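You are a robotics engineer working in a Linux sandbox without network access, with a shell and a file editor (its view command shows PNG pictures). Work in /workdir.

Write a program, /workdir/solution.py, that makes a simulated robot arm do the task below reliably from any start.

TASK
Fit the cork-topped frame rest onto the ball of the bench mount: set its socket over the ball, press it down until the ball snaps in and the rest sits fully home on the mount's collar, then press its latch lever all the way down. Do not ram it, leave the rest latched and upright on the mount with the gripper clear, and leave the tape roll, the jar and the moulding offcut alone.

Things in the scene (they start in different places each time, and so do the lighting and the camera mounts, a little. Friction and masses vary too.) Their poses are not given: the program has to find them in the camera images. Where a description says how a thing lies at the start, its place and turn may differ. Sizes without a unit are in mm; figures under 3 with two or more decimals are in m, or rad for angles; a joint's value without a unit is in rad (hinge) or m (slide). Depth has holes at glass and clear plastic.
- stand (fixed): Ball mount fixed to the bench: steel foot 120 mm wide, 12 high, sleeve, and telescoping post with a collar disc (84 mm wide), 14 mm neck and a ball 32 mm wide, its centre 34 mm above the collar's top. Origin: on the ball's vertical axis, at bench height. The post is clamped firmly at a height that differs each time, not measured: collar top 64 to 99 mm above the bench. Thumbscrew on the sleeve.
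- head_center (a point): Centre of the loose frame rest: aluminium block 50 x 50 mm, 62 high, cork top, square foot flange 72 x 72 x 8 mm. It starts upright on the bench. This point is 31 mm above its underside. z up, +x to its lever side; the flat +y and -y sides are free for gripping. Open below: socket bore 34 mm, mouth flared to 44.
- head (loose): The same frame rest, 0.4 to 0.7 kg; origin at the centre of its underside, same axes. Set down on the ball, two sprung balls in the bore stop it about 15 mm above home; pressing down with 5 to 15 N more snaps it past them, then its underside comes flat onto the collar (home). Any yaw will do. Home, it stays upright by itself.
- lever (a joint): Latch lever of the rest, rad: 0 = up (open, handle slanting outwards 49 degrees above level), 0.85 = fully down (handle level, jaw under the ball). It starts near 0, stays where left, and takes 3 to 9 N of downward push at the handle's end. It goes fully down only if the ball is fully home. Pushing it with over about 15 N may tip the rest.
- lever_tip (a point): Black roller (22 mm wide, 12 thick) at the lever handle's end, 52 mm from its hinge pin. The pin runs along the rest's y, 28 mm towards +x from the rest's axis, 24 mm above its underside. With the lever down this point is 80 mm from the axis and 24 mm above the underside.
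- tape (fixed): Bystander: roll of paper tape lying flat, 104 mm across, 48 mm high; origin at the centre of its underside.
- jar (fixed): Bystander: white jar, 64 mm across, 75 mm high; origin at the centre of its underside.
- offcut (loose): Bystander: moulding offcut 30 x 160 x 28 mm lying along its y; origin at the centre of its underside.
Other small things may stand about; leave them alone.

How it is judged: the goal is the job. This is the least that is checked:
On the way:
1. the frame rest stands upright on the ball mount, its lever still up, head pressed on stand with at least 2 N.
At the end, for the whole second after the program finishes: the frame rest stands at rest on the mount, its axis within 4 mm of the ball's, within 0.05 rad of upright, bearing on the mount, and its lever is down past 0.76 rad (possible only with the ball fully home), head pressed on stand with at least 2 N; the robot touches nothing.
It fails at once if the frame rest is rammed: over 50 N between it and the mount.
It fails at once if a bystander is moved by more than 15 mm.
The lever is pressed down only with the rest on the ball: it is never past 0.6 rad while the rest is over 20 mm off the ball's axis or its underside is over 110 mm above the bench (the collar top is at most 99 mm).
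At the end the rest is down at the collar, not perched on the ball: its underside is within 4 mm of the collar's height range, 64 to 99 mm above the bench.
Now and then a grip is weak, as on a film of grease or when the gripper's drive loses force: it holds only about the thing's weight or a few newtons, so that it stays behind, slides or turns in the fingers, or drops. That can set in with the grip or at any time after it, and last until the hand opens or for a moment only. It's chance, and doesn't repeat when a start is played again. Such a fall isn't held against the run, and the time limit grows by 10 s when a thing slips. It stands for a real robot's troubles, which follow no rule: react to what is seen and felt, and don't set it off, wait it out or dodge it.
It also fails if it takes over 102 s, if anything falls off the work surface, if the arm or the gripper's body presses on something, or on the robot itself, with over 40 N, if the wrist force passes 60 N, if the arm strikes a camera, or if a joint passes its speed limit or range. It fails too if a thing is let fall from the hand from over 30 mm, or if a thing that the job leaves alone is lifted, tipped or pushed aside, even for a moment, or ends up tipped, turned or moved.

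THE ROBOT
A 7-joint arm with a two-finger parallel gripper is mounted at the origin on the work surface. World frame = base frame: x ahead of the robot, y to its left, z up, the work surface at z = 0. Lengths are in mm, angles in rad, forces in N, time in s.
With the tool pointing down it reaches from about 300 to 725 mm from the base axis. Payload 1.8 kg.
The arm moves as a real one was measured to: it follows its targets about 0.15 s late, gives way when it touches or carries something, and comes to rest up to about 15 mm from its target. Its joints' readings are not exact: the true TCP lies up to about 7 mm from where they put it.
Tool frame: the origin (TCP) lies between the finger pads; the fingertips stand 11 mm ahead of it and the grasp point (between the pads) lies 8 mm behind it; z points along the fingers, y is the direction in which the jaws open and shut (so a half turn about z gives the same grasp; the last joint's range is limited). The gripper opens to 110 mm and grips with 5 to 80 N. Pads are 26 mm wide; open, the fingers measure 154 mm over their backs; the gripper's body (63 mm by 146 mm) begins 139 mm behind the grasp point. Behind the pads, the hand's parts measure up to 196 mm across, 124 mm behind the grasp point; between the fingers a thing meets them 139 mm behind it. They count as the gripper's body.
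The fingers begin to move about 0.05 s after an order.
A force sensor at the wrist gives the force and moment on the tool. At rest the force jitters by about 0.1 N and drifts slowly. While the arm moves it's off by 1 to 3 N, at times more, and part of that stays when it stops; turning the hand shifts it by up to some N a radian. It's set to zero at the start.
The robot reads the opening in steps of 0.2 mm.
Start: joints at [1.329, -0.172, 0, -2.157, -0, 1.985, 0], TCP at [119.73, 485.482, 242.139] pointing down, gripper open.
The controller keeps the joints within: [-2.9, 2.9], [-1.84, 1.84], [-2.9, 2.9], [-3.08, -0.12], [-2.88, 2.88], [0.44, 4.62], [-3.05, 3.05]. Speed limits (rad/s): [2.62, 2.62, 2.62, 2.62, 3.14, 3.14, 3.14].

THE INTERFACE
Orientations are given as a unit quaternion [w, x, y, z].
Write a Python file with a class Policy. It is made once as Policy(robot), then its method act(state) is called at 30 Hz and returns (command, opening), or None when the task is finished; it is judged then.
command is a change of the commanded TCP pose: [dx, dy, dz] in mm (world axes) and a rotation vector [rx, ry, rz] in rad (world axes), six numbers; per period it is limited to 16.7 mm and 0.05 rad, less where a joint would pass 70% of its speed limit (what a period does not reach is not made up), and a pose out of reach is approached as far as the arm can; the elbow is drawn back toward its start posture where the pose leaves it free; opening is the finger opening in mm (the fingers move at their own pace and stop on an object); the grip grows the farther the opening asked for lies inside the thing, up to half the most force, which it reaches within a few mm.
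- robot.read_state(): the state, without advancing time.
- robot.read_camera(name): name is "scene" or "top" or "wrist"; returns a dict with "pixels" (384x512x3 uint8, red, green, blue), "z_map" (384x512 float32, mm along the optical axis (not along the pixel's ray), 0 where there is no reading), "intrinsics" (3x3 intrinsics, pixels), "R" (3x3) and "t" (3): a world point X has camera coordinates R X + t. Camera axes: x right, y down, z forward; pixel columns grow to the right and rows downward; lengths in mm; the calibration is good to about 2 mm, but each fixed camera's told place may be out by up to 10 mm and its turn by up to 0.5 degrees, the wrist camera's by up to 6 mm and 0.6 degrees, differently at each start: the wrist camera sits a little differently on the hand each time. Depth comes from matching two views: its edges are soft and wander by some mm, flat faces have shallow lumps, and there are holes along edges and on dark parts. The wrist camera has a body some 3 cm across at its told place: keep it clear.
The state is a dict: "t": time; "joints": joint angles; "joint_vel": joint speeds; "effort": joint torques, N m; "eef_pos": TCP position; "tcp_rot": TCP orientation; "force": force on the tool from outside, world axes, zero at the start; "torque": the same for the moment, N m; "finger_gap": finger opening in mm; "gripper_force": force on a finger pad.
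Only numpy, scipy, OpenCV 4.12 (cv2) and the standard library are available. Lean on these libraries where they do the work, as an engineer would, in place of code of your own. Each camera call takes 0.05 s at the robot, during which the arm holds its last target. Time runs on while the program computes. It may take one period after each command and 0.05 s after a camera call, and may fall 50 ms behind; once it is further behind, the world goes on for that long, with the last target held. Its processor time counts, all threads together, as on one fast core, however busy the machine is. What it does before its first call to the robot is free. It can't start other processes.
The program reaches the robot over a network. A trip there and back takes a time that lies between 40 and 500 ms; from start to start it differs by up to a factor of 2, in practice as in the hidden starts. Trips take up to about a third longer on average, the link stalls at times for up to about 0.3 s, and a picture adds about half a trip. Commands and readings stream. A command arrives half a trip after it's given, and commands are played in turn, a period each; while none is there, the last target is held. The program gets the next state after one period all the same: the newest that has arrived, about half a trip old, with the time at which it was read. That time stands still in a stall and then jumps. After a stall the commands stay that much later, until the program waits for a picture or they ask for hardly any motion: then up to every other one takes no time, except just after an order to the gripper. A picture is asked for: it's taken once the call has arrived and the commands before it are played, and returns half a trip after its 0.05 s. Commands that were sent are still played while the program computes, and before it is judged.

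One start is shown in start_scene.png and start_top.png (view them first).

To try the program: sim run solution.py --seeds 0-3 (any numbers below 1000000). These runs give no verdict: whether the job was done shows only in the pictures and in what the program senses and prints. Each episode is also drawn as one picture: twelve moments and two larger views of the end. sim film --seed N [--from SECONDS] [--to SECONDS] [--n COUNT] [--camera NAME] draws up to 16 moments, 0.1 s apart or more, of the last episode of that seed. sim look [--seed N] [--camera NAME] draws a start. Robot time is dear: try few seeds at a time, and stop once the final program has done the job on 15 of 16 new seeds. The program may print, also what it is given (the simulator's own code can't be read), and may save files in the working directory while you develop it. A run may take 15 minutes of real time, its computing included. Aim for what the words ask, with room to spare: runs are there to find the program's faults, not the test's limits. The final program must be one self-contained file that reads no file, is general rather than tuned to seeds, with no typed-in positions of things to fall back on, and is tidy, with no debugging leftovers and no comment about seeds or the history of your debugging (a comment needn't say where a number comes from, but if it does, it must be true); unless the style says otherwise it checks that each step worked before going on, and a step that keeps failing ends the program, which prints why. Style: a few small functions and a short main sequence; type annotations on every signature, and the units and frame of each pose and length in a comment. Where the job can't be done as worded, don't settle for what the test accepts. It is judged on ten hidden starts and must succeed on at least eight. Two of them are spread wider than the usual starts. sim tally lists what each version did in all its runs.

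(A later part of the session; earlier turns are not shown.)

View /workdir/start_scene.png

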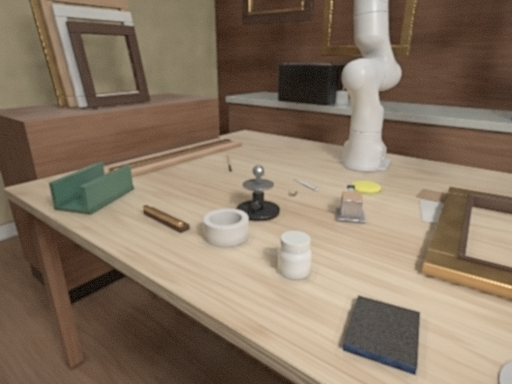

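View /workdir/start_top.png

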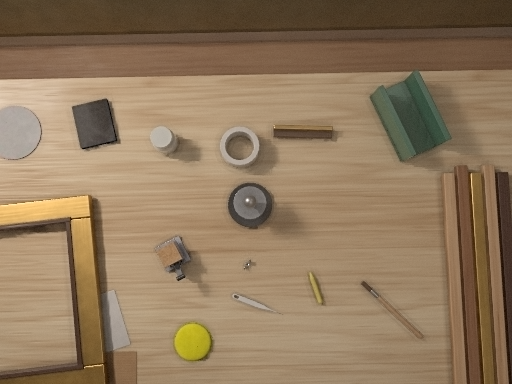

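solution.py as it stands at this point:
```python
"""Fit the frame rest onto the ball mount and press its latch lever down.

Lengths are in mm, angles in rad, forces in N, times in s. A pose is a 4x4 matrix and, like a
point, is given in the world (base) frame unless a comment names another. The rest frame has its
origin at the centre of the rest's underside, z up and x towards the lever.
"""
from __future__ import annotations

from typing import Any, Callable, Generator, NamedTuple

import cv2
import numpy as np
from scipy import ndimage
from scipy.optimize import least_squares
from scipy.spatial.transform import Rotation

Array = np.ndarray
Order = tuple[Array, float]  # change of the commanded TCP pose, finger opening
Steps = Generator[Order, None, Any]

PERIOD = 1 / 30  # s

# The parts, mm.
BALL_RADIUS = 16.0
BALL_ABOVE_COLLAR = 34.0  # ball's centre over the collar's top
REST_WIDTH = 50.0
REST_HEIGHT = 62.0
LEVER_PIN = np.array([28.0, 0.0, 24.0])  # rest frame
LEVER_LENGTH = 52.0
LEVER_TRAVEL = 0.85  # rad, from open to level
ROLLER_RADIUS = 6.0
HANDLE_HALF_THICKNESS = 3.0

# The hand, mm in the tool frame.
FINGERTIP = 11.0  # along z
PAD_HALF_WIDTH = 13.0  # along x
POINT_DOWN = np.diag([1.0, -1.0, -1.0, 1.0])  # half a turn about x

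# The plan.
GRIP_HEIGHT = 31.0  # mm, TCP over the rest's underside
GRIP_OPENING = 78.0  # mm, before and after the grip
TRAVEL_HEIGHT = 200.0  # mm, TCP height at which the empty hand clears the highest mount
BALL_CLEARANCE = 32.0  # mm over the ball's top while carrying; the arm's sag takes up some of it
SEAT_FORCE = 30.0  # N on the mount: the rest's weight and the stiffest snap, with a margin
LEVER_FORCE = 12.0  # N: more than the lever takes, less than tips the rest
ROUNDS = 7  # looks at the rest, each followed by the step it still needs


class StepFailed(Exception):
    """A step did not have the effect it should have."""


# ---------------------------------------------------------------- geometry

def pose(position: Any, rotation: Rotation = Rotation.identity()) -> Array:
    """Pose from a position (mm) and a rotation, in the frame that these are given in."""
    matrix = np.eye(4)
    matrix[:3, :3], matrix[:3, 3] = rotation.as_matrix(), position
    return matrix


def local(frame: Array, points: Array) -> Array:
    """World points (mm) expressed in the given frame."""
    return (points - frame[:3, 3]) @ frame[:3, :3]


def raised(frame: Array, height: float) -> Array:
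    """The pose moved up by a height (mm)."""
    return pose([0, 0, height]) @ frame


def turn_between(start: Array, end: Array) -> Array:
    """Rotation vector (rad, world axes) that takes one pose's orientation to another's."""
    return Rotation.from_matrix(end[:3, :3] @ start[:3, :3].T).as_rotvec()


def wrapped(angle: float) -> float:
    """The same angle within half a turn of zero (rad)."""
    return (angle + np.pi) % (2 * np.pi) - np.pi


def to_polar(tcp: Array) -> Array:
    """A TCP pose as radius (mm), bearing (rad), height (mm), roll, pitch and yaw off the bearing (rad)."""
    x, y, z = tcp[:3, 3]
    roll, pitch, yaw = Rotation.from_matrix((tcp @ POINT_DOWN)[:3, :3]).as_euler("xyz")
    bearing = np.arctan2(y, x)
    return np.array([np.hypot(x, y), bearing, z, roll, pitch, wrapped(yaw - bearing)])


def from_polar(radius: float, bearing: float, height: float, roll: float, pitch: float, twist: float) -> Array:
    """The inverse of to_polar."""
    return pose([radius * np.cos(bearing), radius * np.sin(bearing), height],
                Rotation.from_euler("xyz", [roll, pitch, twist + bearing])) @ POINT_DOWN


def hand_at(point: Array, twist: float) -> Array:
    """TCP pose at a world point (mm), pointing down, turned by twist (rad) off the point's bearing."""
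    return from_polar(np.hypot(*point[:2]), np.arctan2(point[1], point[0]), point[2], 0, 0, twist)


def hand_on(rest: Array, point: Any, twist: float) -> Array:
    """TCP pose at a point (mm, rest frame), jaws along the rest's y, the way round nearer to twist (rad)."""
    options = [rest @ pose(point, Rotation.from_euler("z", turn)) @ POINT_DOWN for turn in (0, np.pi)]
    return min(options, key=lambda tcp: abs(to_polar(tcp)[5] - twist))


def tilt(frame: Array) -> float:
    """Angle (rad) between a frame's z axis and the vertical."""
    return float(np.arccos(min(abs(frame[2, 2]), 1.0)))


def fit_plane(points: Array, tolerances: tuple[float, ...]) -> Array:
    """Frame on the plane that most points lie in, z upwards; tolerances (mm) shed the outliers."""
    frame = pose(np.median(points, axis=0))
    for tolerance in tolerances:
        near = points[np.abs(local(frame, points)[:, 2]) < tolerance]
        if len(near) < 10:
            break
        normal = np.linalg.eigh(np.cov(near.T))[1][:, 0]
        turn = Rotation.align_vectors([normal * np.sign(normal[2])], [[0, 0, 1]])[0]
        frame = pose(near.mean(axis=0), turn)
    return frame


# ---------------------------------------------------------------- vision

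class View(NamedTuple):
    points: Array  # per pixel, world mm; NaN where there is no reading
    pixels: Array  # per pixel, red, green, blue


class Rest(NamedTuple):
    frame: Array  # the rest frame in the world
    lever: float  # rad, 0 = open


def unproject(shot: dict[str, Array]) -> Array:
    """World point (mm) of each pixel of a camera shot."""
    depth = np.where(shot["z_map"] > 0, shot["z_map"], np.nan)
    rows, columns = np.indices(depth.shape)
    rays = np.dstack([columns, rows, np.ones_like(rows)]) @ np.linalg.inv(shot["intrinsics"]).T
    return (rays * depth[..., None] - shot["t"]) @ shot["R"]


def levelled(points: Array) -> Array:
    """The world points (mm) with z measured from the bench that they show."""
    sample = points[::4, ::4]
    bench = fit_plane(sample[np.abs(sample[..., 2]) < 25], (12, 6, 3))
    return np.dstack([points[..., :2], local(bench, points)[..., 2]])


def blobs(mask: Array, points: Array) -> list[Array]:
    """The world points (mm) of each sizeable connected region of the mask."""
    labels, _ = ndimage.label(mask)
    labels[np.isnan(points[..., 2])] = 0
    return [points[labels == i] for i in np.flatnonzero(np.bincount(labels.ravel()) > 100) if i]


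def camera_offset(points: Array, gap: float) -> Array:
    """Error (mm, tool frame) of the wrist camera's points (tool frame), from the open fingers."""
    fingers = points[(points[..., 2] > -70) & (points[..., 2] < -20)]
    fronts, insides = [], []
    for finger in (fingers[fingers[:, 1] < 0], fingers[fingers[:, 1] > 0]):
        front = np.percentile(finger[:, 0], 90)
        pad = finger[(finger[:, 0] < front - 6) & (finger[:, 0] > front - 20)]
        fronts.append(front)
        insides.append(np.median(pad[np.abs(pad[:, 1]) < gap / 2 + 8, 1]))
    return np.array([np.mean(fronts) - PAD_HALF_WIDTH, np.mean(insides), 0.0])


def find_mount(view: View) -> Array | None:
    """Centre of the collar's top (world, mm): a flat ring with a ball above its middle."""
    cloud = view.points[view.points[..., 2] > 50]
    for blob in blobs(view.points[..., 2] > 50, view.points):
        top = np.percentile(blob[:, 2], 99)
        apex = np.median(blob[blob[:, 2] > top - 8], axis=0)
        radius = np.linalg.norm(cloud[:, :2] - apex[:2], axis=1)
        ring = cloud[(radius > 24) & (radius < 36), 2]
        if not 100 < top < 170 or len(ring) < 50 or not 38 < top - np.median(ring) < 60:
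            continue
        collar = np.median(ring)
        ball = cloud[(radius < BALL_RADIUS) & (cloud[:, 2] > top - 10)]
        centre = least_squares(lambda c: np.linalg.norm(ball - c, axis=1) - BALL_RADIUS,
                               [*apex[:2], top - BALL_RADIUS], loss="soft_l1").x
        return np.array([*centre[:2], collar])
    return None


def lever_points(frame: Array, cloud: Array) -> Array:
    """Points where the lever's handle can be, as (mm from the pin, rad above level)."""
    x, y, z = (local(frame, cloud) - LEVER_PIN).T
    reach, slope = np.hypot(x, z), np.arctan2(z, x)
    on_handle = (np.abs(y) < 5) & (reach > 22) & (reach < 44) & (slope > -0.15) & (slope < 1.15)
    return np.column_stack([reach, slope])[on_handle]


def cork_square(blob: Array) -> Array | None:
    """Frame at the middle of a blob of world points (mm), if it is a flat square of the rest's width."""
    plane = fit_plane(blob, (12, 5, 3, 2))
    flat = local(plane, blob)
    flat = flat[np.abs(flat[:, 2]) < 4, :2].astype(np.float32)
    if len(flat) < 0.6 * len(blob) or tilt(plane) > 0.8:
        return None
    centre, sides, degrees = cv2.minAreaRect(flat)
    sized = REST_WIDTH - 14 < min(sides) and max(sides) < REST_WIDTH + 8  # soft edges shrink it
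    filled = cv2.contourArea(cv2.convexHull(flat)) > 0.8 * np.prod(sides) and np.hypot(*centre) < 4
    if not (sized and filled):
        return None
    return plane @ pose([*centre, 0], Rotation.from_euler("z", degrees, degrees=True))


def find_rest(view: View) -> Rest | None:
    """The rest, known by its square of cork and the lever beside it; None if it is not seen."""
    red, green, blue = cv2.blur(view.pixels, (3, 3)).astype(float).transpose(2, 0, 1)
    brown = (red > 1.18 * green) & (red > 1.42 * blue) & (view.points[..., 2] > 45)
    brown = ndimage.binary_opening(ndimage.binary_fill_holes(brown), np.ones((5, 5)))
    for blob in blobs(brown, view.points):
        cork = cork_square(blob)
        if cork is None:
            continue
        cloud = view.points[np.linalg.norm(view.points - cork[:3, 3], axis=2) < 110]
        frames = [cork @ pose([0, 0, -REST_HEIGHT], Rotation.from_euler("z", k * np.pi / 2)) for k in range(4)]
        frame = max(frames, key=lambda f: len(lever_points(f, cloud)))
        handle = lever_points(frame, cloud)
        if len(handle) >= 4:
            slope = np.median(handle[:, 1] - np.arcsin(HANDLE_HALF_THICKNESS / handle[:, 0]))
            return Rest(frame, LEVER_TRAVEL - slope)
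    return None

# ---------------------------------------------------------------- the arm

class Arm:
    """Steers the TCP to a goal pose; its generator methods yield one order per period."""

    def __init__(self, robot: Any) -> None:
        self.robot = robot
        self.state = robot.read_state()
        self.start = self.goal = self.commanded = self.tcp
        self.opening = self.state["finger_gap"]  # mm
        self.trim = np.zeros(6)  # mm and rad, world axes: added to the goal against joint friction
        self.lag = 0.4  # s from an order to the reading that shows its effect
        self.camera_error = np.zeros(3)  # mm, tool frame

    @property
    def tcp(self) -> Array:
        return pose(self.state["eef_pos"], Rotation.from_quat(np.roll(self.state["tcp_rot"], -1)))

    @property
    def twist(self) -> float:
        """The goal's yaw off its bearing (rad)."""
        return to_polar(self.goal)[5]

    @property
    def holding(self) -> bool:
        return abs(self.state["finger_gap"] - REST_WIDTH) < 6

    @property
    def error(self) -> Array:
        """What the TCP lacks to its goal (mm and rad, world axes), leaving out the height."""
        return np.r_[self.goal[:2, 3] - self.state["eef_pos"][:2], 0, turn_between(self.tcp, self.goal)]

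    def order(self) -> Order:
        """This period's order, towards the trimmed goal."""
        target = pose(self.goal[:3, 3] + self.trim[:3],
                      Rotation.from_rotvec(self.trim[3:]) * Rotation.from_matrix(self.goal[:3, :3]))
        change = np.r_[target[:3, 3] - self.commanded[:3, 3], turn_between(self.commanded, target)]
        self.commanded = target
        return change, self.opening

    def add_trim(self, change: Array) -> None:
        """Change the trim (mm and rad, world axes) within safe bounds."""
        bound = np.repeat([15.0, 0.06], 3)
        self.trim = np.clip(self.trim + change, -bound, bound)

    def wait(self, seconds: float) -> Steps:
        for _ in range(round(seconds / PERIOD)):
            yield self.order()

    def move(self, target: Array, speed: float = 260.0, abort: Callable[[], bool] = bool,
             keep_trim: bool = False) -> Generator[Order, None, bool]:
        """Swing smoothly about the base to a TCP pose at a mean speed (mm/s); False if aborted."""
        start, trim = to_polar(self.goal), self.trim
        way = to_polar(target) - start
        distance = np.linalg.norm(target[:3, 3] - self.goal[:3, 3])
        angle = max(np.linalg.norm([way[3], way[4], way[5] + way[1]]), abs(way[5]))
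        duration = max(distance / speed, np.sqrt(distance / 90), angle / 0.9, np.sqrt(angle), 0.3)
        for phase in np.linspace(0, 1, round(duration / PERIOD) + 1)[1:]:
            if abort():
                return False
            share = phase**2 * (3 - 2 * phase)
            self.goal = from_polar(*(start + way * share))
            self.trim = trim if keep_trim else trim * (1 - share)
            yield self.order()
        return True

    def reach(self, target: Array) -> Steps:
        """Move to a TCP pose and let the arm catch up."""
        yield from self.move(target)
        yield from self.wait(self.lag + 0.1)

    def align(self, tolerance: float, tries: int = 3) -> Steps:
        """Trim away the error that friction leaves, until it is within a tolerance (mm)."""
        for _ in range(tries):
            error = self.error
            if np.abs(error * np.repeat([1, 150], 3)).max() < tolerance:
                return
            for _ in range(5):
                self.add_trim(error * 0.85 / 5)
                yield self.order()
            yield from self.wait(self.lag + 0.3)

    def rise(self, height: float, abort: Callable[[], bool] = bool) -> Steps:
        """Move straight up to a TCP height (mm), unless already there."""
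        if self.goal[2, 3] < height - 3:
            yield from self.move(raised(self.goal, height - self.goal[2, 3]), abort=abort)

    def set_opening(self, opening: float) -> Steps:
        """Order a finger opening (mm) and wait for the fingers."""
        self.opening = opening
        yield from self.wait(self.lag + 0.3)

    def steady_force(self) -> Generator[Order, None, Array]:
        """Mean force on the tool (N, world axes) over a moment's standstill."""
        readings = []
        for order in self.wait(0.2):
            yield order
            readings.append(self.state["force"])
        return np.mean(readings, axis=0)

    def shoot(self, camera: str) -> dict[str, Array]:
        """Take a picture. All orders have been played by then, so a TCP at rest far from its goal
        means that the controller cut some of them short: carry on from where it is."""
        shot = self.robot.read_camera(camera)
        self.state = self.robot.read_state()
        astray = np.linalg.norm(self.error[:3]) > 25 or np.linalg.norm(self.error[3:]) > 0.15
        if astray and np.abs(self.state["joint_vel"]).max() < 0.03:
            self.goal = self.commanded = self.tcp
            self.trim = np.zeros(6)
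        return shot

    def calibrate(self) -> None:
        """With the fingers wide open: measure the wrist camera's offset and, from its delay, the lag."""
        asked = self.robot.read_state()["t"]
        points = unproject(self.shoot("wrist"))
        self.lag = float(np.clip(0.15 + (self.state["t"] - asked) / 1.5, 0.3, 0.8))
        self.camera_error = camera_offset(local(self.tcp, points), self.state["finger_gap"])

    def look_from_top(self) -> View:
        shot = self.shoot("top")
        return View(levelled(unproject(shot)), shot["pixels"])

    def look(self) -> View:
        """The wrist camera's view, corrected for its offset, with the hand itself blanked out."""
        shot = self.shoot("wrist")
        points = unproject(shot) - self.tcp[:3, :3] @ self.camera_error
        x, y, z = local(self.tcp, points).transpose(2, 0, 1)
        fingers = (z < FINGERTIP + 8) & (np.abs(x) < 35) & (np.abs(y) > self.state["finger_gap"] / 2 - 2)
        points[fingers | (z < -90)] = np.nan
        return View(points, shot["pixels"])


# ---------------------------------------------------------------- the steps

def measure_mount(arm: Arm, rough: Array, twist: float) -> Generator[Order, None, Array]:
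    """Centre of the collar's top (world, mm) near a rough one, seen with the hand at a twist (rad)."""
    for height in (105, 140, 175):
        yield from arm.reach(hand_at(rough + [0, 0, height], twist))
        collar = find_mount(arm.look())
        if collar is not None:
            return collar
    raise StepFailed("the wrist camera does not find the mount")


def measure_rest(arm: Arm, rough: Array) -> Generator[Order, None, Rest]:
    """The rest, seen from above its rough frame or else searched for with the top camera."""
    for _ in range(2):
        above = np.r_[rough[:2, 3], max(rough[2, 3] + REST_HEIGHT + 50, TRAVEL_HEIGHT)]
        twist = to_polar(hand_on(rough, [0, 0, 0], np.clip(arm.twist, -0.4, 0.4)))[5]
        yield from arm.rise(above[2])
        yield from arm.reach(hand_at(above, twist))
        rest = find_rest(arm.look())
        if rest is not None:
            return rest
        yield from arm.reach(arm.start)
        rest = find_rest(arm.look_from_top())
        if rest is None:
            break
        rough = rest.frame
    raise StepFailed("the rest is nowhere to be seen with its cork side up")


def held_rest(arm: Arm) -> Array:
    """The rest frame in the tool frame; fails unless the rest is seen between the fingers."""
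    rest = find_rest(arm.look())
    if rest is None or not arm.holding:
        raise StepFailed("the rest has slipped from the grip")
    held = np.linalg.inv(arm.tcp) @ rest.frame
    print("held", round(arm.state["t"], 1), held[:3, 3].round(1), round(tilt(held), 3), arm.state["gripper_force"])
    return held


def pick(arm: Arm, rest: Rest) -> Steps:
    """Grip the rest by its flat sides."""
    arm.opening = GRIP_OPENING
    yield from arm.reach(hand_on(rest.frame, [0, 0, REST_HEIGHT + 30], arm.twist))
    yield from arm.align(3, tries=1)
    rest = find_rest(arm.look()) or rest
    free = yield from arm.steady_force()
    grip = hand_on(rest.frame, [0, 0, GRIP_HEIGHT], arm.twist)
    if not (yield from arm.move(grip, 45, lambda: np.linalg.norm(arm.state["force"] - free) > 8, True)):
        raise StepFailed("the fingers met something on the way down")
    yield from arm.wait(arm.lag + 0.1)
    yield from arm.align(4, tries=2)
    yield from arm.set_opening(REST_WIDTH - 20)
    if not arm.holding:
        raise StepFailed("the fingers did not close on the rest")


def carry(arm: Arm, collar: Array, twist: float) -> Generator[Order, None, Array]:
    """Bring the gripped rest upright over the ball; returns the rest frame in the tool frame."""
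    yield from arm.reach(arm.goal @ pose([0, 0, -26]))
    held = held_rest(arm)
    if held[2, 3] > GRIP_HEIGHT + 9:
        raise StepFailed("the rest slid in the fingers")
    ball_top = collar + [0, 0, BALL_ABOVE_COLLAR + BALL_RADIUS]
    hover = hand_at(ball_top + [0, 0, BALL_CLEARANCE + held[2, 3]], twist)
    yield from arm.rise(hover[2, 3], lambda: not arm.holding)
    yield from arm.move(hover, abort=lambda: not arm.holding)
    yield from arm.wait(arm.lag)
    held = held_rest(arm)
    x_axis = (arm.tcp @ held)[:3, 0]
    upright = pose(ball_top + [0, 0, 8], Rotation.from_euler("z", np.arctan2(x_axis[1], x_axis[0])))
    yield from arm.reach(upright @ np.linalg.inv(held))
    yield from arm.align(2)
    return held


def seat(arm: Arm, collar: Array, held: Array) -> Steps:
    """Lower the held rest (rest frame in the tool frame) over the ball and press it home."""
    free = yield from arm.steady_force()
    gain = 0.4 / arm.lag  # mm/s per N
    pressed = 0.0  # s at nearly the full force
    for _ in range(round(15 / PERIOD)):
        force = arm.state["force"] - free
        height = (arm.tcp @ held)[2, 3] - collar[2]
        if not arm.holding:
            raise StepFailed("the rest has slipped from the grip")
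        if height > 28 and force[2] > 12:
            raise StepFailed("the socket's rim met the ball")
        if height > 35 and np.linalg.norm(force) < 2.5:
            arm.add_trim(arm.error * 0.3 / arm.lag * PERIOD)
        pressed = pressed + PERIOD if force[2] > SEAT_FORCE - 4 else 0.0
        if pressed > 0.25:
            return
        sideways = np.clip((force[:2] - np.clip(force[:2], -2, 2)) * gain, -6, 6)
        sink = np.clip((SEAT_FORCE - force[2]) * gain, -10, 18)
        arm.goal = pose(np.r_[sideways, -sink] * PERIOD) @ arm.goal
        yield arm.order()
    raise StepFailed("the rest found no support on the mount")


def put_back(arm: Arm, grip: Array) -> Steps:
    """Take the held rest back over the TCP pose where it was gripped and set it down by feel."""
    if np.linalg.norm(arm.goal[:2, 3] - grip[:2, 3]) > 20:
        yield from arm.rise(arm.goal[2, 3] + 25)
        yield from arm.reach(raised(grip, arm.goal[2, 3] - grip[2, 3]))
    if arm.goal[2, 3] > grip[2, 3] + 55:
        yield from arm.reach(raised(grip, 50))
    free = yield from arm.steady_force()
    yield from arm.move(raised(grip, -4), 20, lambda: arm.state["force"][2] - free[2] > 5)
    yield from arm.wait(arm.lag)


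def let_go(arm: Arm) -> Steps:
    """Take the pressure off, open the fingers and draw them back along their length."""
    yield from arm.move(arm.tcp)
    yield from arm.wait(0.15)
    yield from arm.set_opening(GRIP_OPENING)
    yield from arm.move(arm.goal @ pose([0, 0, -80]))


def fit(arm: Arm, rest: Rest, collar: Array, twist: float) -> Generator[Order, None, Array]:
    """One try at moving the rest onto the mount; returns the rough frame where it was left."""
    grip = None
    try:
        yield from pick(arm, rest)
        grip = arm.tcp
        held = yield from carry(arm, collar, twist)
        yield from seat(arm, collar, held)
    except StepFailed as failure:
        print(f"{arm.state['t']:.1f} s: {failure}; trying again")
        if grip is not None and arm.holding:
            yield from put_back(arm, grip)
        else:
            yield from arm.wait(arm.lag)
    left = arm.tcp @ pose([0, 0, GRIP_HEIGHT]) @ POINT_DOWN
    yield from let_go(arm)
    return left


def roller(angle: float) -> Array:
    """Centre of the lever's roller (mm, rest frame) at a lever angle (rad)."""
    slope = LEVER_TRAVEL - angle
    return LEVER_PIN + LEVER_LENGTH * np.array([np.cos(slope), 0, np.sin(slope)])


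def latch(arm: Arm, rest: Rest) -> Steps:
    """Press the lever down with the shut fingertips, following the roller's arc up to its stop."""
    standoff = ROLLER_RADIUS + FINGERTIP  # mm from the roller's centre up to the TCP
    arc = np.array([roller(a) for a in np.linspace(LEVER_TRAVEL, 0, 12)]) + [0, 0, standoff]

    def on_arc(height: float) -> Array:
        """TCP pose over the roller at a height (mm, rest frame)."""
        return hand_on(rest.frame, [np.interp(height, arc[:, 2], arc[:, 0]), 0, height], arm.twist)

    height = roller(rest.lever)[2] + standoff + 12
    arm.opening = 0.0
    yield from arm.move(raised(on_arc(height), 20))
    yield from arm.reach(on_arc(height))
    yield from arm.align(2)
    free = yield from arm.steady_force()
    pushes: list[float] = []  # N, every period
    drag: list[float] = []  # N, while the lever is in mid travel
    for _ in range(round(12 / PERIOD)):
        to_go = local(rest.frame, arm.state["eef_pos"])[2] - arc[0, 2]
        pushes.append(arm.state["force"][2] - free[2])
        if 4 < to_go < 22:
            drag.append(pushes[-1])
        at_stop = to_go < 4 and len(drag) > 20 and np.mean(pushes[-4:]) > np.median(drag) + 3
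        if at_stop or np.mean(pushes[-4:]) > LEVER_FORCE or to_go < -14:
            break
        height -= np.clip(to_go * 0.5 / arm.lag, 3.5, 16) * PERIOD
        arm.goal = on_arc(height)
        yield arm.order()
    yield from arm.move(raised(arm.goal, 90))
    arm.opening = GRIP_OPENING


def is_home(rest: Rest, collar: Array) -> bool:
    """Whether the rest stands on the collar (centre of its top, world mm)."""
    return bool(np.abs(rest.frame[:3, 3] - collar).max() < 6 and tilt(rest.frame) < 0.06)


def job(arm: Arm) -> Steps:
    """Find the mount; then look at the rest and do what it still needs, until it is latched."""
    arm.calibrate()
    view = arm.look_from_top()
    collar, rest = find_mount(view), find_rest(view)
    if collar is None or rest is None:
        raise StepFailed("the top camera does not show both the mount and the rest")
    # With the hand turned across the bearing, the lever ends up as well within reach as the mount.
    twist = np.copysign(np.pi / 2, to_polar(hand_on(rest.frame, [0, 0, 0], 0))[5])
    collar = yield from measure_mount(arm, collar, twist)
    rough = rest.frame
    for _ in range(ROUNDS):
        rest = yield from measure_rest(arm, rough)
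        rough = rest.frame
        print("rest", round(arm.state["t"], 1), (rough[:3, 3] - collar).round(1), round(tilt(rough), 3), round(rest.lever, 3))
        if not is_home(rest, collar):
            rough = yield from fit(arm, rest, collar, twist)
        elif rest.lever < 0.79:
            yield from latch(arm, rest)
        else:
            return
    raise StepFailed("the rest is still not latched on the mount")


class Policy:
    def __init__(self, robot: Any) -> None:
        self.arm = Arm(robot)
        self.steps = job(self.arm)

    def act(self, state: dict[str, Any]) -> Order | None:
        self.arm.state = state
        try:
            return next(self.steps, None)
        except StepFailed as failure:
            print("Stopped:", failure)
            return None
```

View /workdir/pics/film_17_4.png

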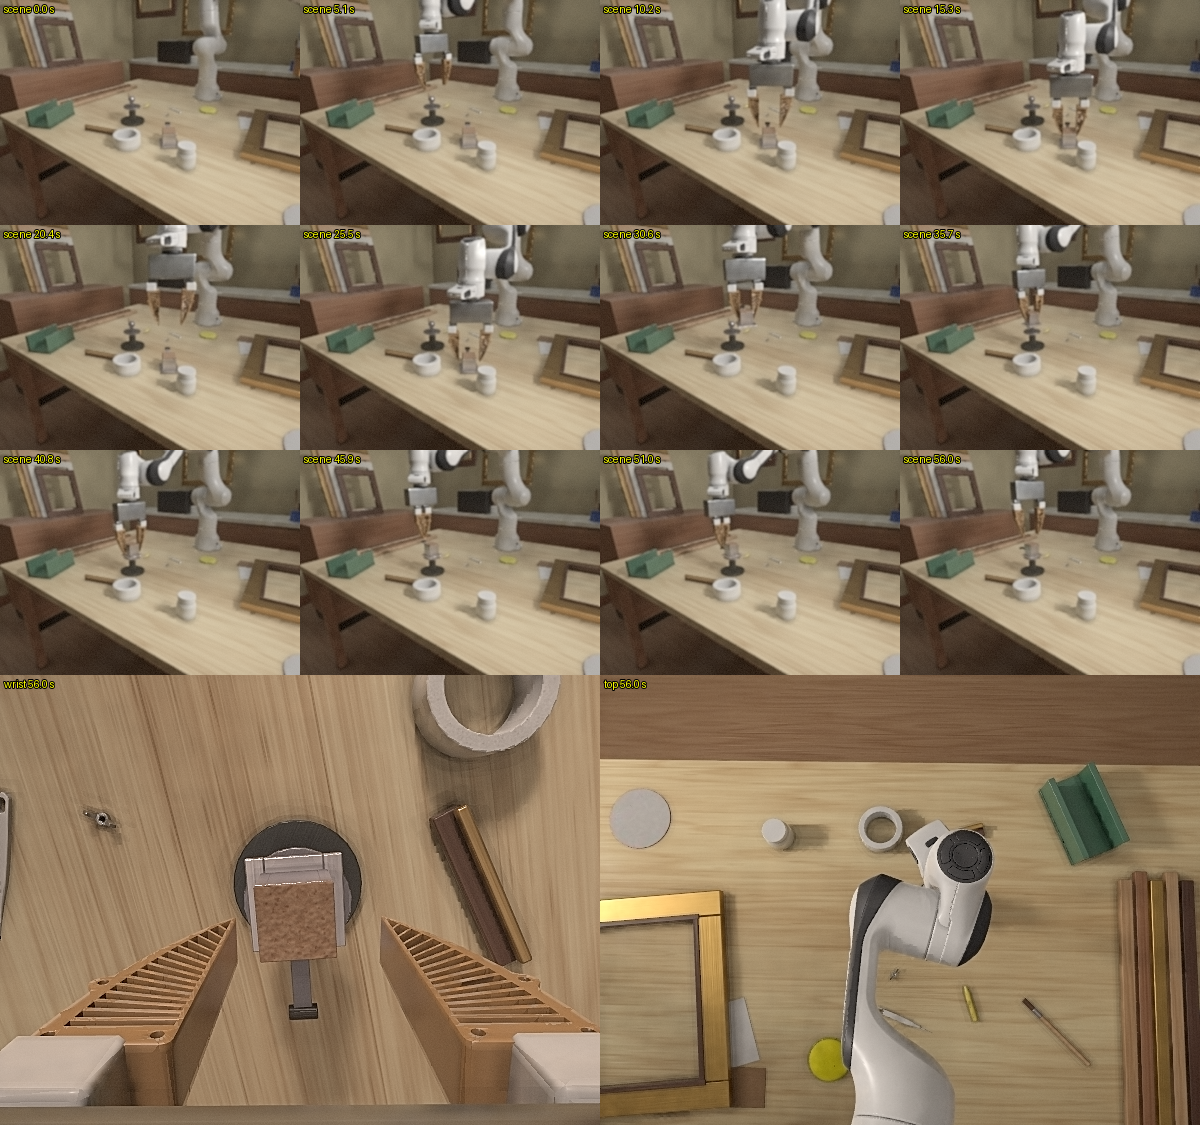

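```bash
cd /workdir; python3 - <<'E'
s=open('solution.py').read()
def rep(a,b):
    global s
    assert s.count(a)==1,a
    s=s.replace(a,b)
rep("SEAT_FORCE = 30.0","SEAT_FORCE = 28.0")
rep("LEVER_FORCE = 12.0","FIRM_GRIP = 32.0  # N on a pad; a sound grip gives 40\nLEVER_FORCE = 12.0")
rep('''    @property
    def error(''','''    @property
    def firm(self) -> bool:
        return self.holding and self.state["gripper_force"] > FIRM_GRIP

    @property
    def error(''')
rep('''        self.camera_error = np.zeros(3)  # mm, tool frame
''','''        self.camera_error = np.zeros(3)  # mm, tool frame
        self.fresh = True  # False while the link stalls

    def update(self, state: dict[str, Any]) -> None:
        self.fresh = state["t"] > self.state["t"]
        self.state = state
''')
rep("self.arm.state = state","self.arm.update(state)")
rep('''    def rise(self, height: float, abort: Callable[[], bool] = bool) -> Steps:
        """Move straight up to a TCP height (mm), unless already there."""
        if self.goal[2, 3] < height - 3:
            yield from self.move(raised(self.goal, height - self.goal[2, 3]), abort=abort)
''','''    def rise(self, height: float) -> Steps:
        """Move straight up to a TCP height (mm), unless it is about there or above."""
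        if self.goal[2, 3] < height - 15:
            yield from self.move(raised(self.goal, height - self.goal[2, 3]))
''')
rep('''    yield from arm.set_opening(REST_WIDTH - 20)
    if not arm.holding:
        raise StepFailed("the fingers did not close on the rest")
''','''    for _ in range(3):
        yield from arm.set_opening(REST_WIDTH - 20)
        yield from arm.wait(0.15)
        if arm.firm:
            return
        print(f"{arm.state['t']:.1f} s: the grip is weak; gripping again")
        yield from arm.set_opening(GRIP_OPENING)
    raise StepFailed("the fingers get no firm grip on the rest")
''')
rep('''    if held[2, 3] > GRIP_HEIGHT + 9:
        raise StepFailed("the rest slid in the fingers")
''','''    if held[2, 3] > GRIP_HEIGHT + 9 or not arm.firm:
        raise StepFailed("the rest slides in the fingers")
''')
rep('''    yield from arm.rise(hover[2, 3], lambda: not arm.holding)
    yield from arm.move(hover, abort=lambda: not arm.holding)
''','''    if not (yield from arm.move(raised(arm.goal, hover[2, 3] - arm.goal[2, 3]), abort=lambda: not arm.firm)):
        raise StepFailed("the grip weakened during the lift")
    yield from arm.move(hover, 200, lambda: not arm.holding)
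''')
rep("gain = 0.4 / arm.lag","gain = 0.33 / arm.lag")
rep("if pressed > 0.25:","if pressed > (0.15 if height < 6 else 1.0):")
rep("np.r_[sideways, -sink] * PERIOD)","np.r_[sideways, -sink] * PERIOD * arm.fresh)")
rep("3.5, 16) * PERIOD","3.5, 16) * PERIOD * arm.fresh")
open('solution.py','w').write(s)
E
cat solution.py tail.txt > dev.py; rm data/r*; sim run dev.py --seeds 10-15 | grep -v drawn
```

```text
seed 10: ran (45.03 s, 0.07 s of it while the program computed)
  peaks (forces smoothed over 0.04 s; joint_speed as a share of its limit): {'wrist_N': 20.61, 'joint_speed': 0.24}
  printed:
    rest 8.3 [ 72.6 351.7 -97.4] 0.013 0.073
    14.3 s: the grip is weak; gripping again
    held 17.4 [-1.  -0.1 30.8] 0.002 39.9909693769132
    held 21.7 [-0.4 -0.  30.6] 0.003 39.99083887368215
    rest 32.5 [1.4 0.4 0.4] 0.011 0.084
    rest 43.5 [-0.1  0.6  0.4] 0.008 0.85
    key 8669 lag 0.41 [-3.4 -4.2  0. ]
seed 11: ran (44.11 s, 0.08 s of it while the program computed)
  peaks (forces smoothed over 0.04 s; joint_speed as a share of its limit): {'wrist_N': 21.66, 'joint_speed': 0.23}
  printed:
    rest 8.8 [ 97.1 526.5 -84.9] 0.014 0.042
    held 15.9 [-1.7 -0.3 31. ] 0.005 40.13494342187187
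    held 20.7 [-1.8 -0.3 30.9] 0.005 40.134647699596826
    rest 31.1 [ 0.6 -0.4  0.2] 0.003 0.036
    rest 42.6 [-0.4 -0.3  0.2] 0.005 0.849
    key 4563 lag 0.36 [-4.3  1.6  0. ]
seed 12: ran (43.66 s, 0.12 s of it while the program computed)
  peaks (forces smoothed over 0.04 s; joint_speed as a share of its limit): {'wrist_N': 20.51, 'joint_speed': 0.36}
  printed:
    rest 6.8 [-143.8 -132.1  -94.1] 0.01 -0.012
    held 14.0 [-0.6 -0.2 31.8] 0.003 39.99686082213884
    held 17.6 [-0.1 -0.1 32. ] 0.002 39.996817666688
    rest 28.9 [ 0.4 -0.3  0.2] 0.011 -0.001
    rest 42.1 [-0.7 -1.   0.1] 0.01 0.851
    key 6640 lag 0.37 [ 1.8 -0.9  0. ]
seed 13: ran (43.78 s, 0.07 s of it while the program computed)
  peaks (forces smoothed over 0.04 s; joint_speed as a share of its limit): {'wrist_N': 23.94, 'joint_speed': 0.38}
  printed:
    rest 7.1 [  78.1 -192.3  -98. ] 0.014 0.019
    held 14.2 [-0.3  0.4 31.5] 0.007 39.99304291859362
    held 17.8 [-1.   0.5 31.5] 0.008 39.992991187122115
    rest 28.7 [ 1.3 -1.   0. ] 0.007 0.01
    rest 42.3 [-0.6  0.9 -0.1] 0.008 0.848
    key 4795 lag 0.36 [0.2 2.8 0. ]
seed 14: ran (54.03 s, 0.13 s of it while the program computed)
  peaks (forces smoothed over 0.04 s; joint_speed as a share of its limit): {'wrist_N': 20.95, 'joint_speed': 0.3}
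  printed:
    rest 8.0 [-193.2 -332.9  -84.9] 0.018 0.077
    held 15.5 [-0.7  0.2 31.4] 0.003 39.99215814613535
    held 19.8 [-0.1  0.1 31.6] 0.004 39.992125241640224
    rest 40.1 [-0.3 -0.2  0.2] 0.009 0.096
    rest 52.5 [-1.2 -0.3  0. ] 0.01 0.853
    key 7808 lag 0.41 [-2.6  1.1  0. ]
seed 15: ran (40.91 s, 0.07 s of it while the program computed)
  peaks (forces smoothed over 0.04 s; joint_speed as a share of its limit): {'wrist_N': 20.59, 'joint_speed': 0.26}
  printed:
    rest 6.6 [ 85.7 158.2 -97.7] 0.012 0.073
    held 13.4 [-2.6  0.3 30.8] 0.009 39.905033129742264
    held 16.9 [-3.1  0.2 30.8] 0.011 39.90434870902419
    rest 27.0 [ 0.8 -0.4  0.5] 0.016 0.066
    rest 39.4 [-0.6 -1.1  0.4] 0.016 0.856
    key 5338 lag 0.34 [ 0.2 -5.7  0. ]
6 run
```

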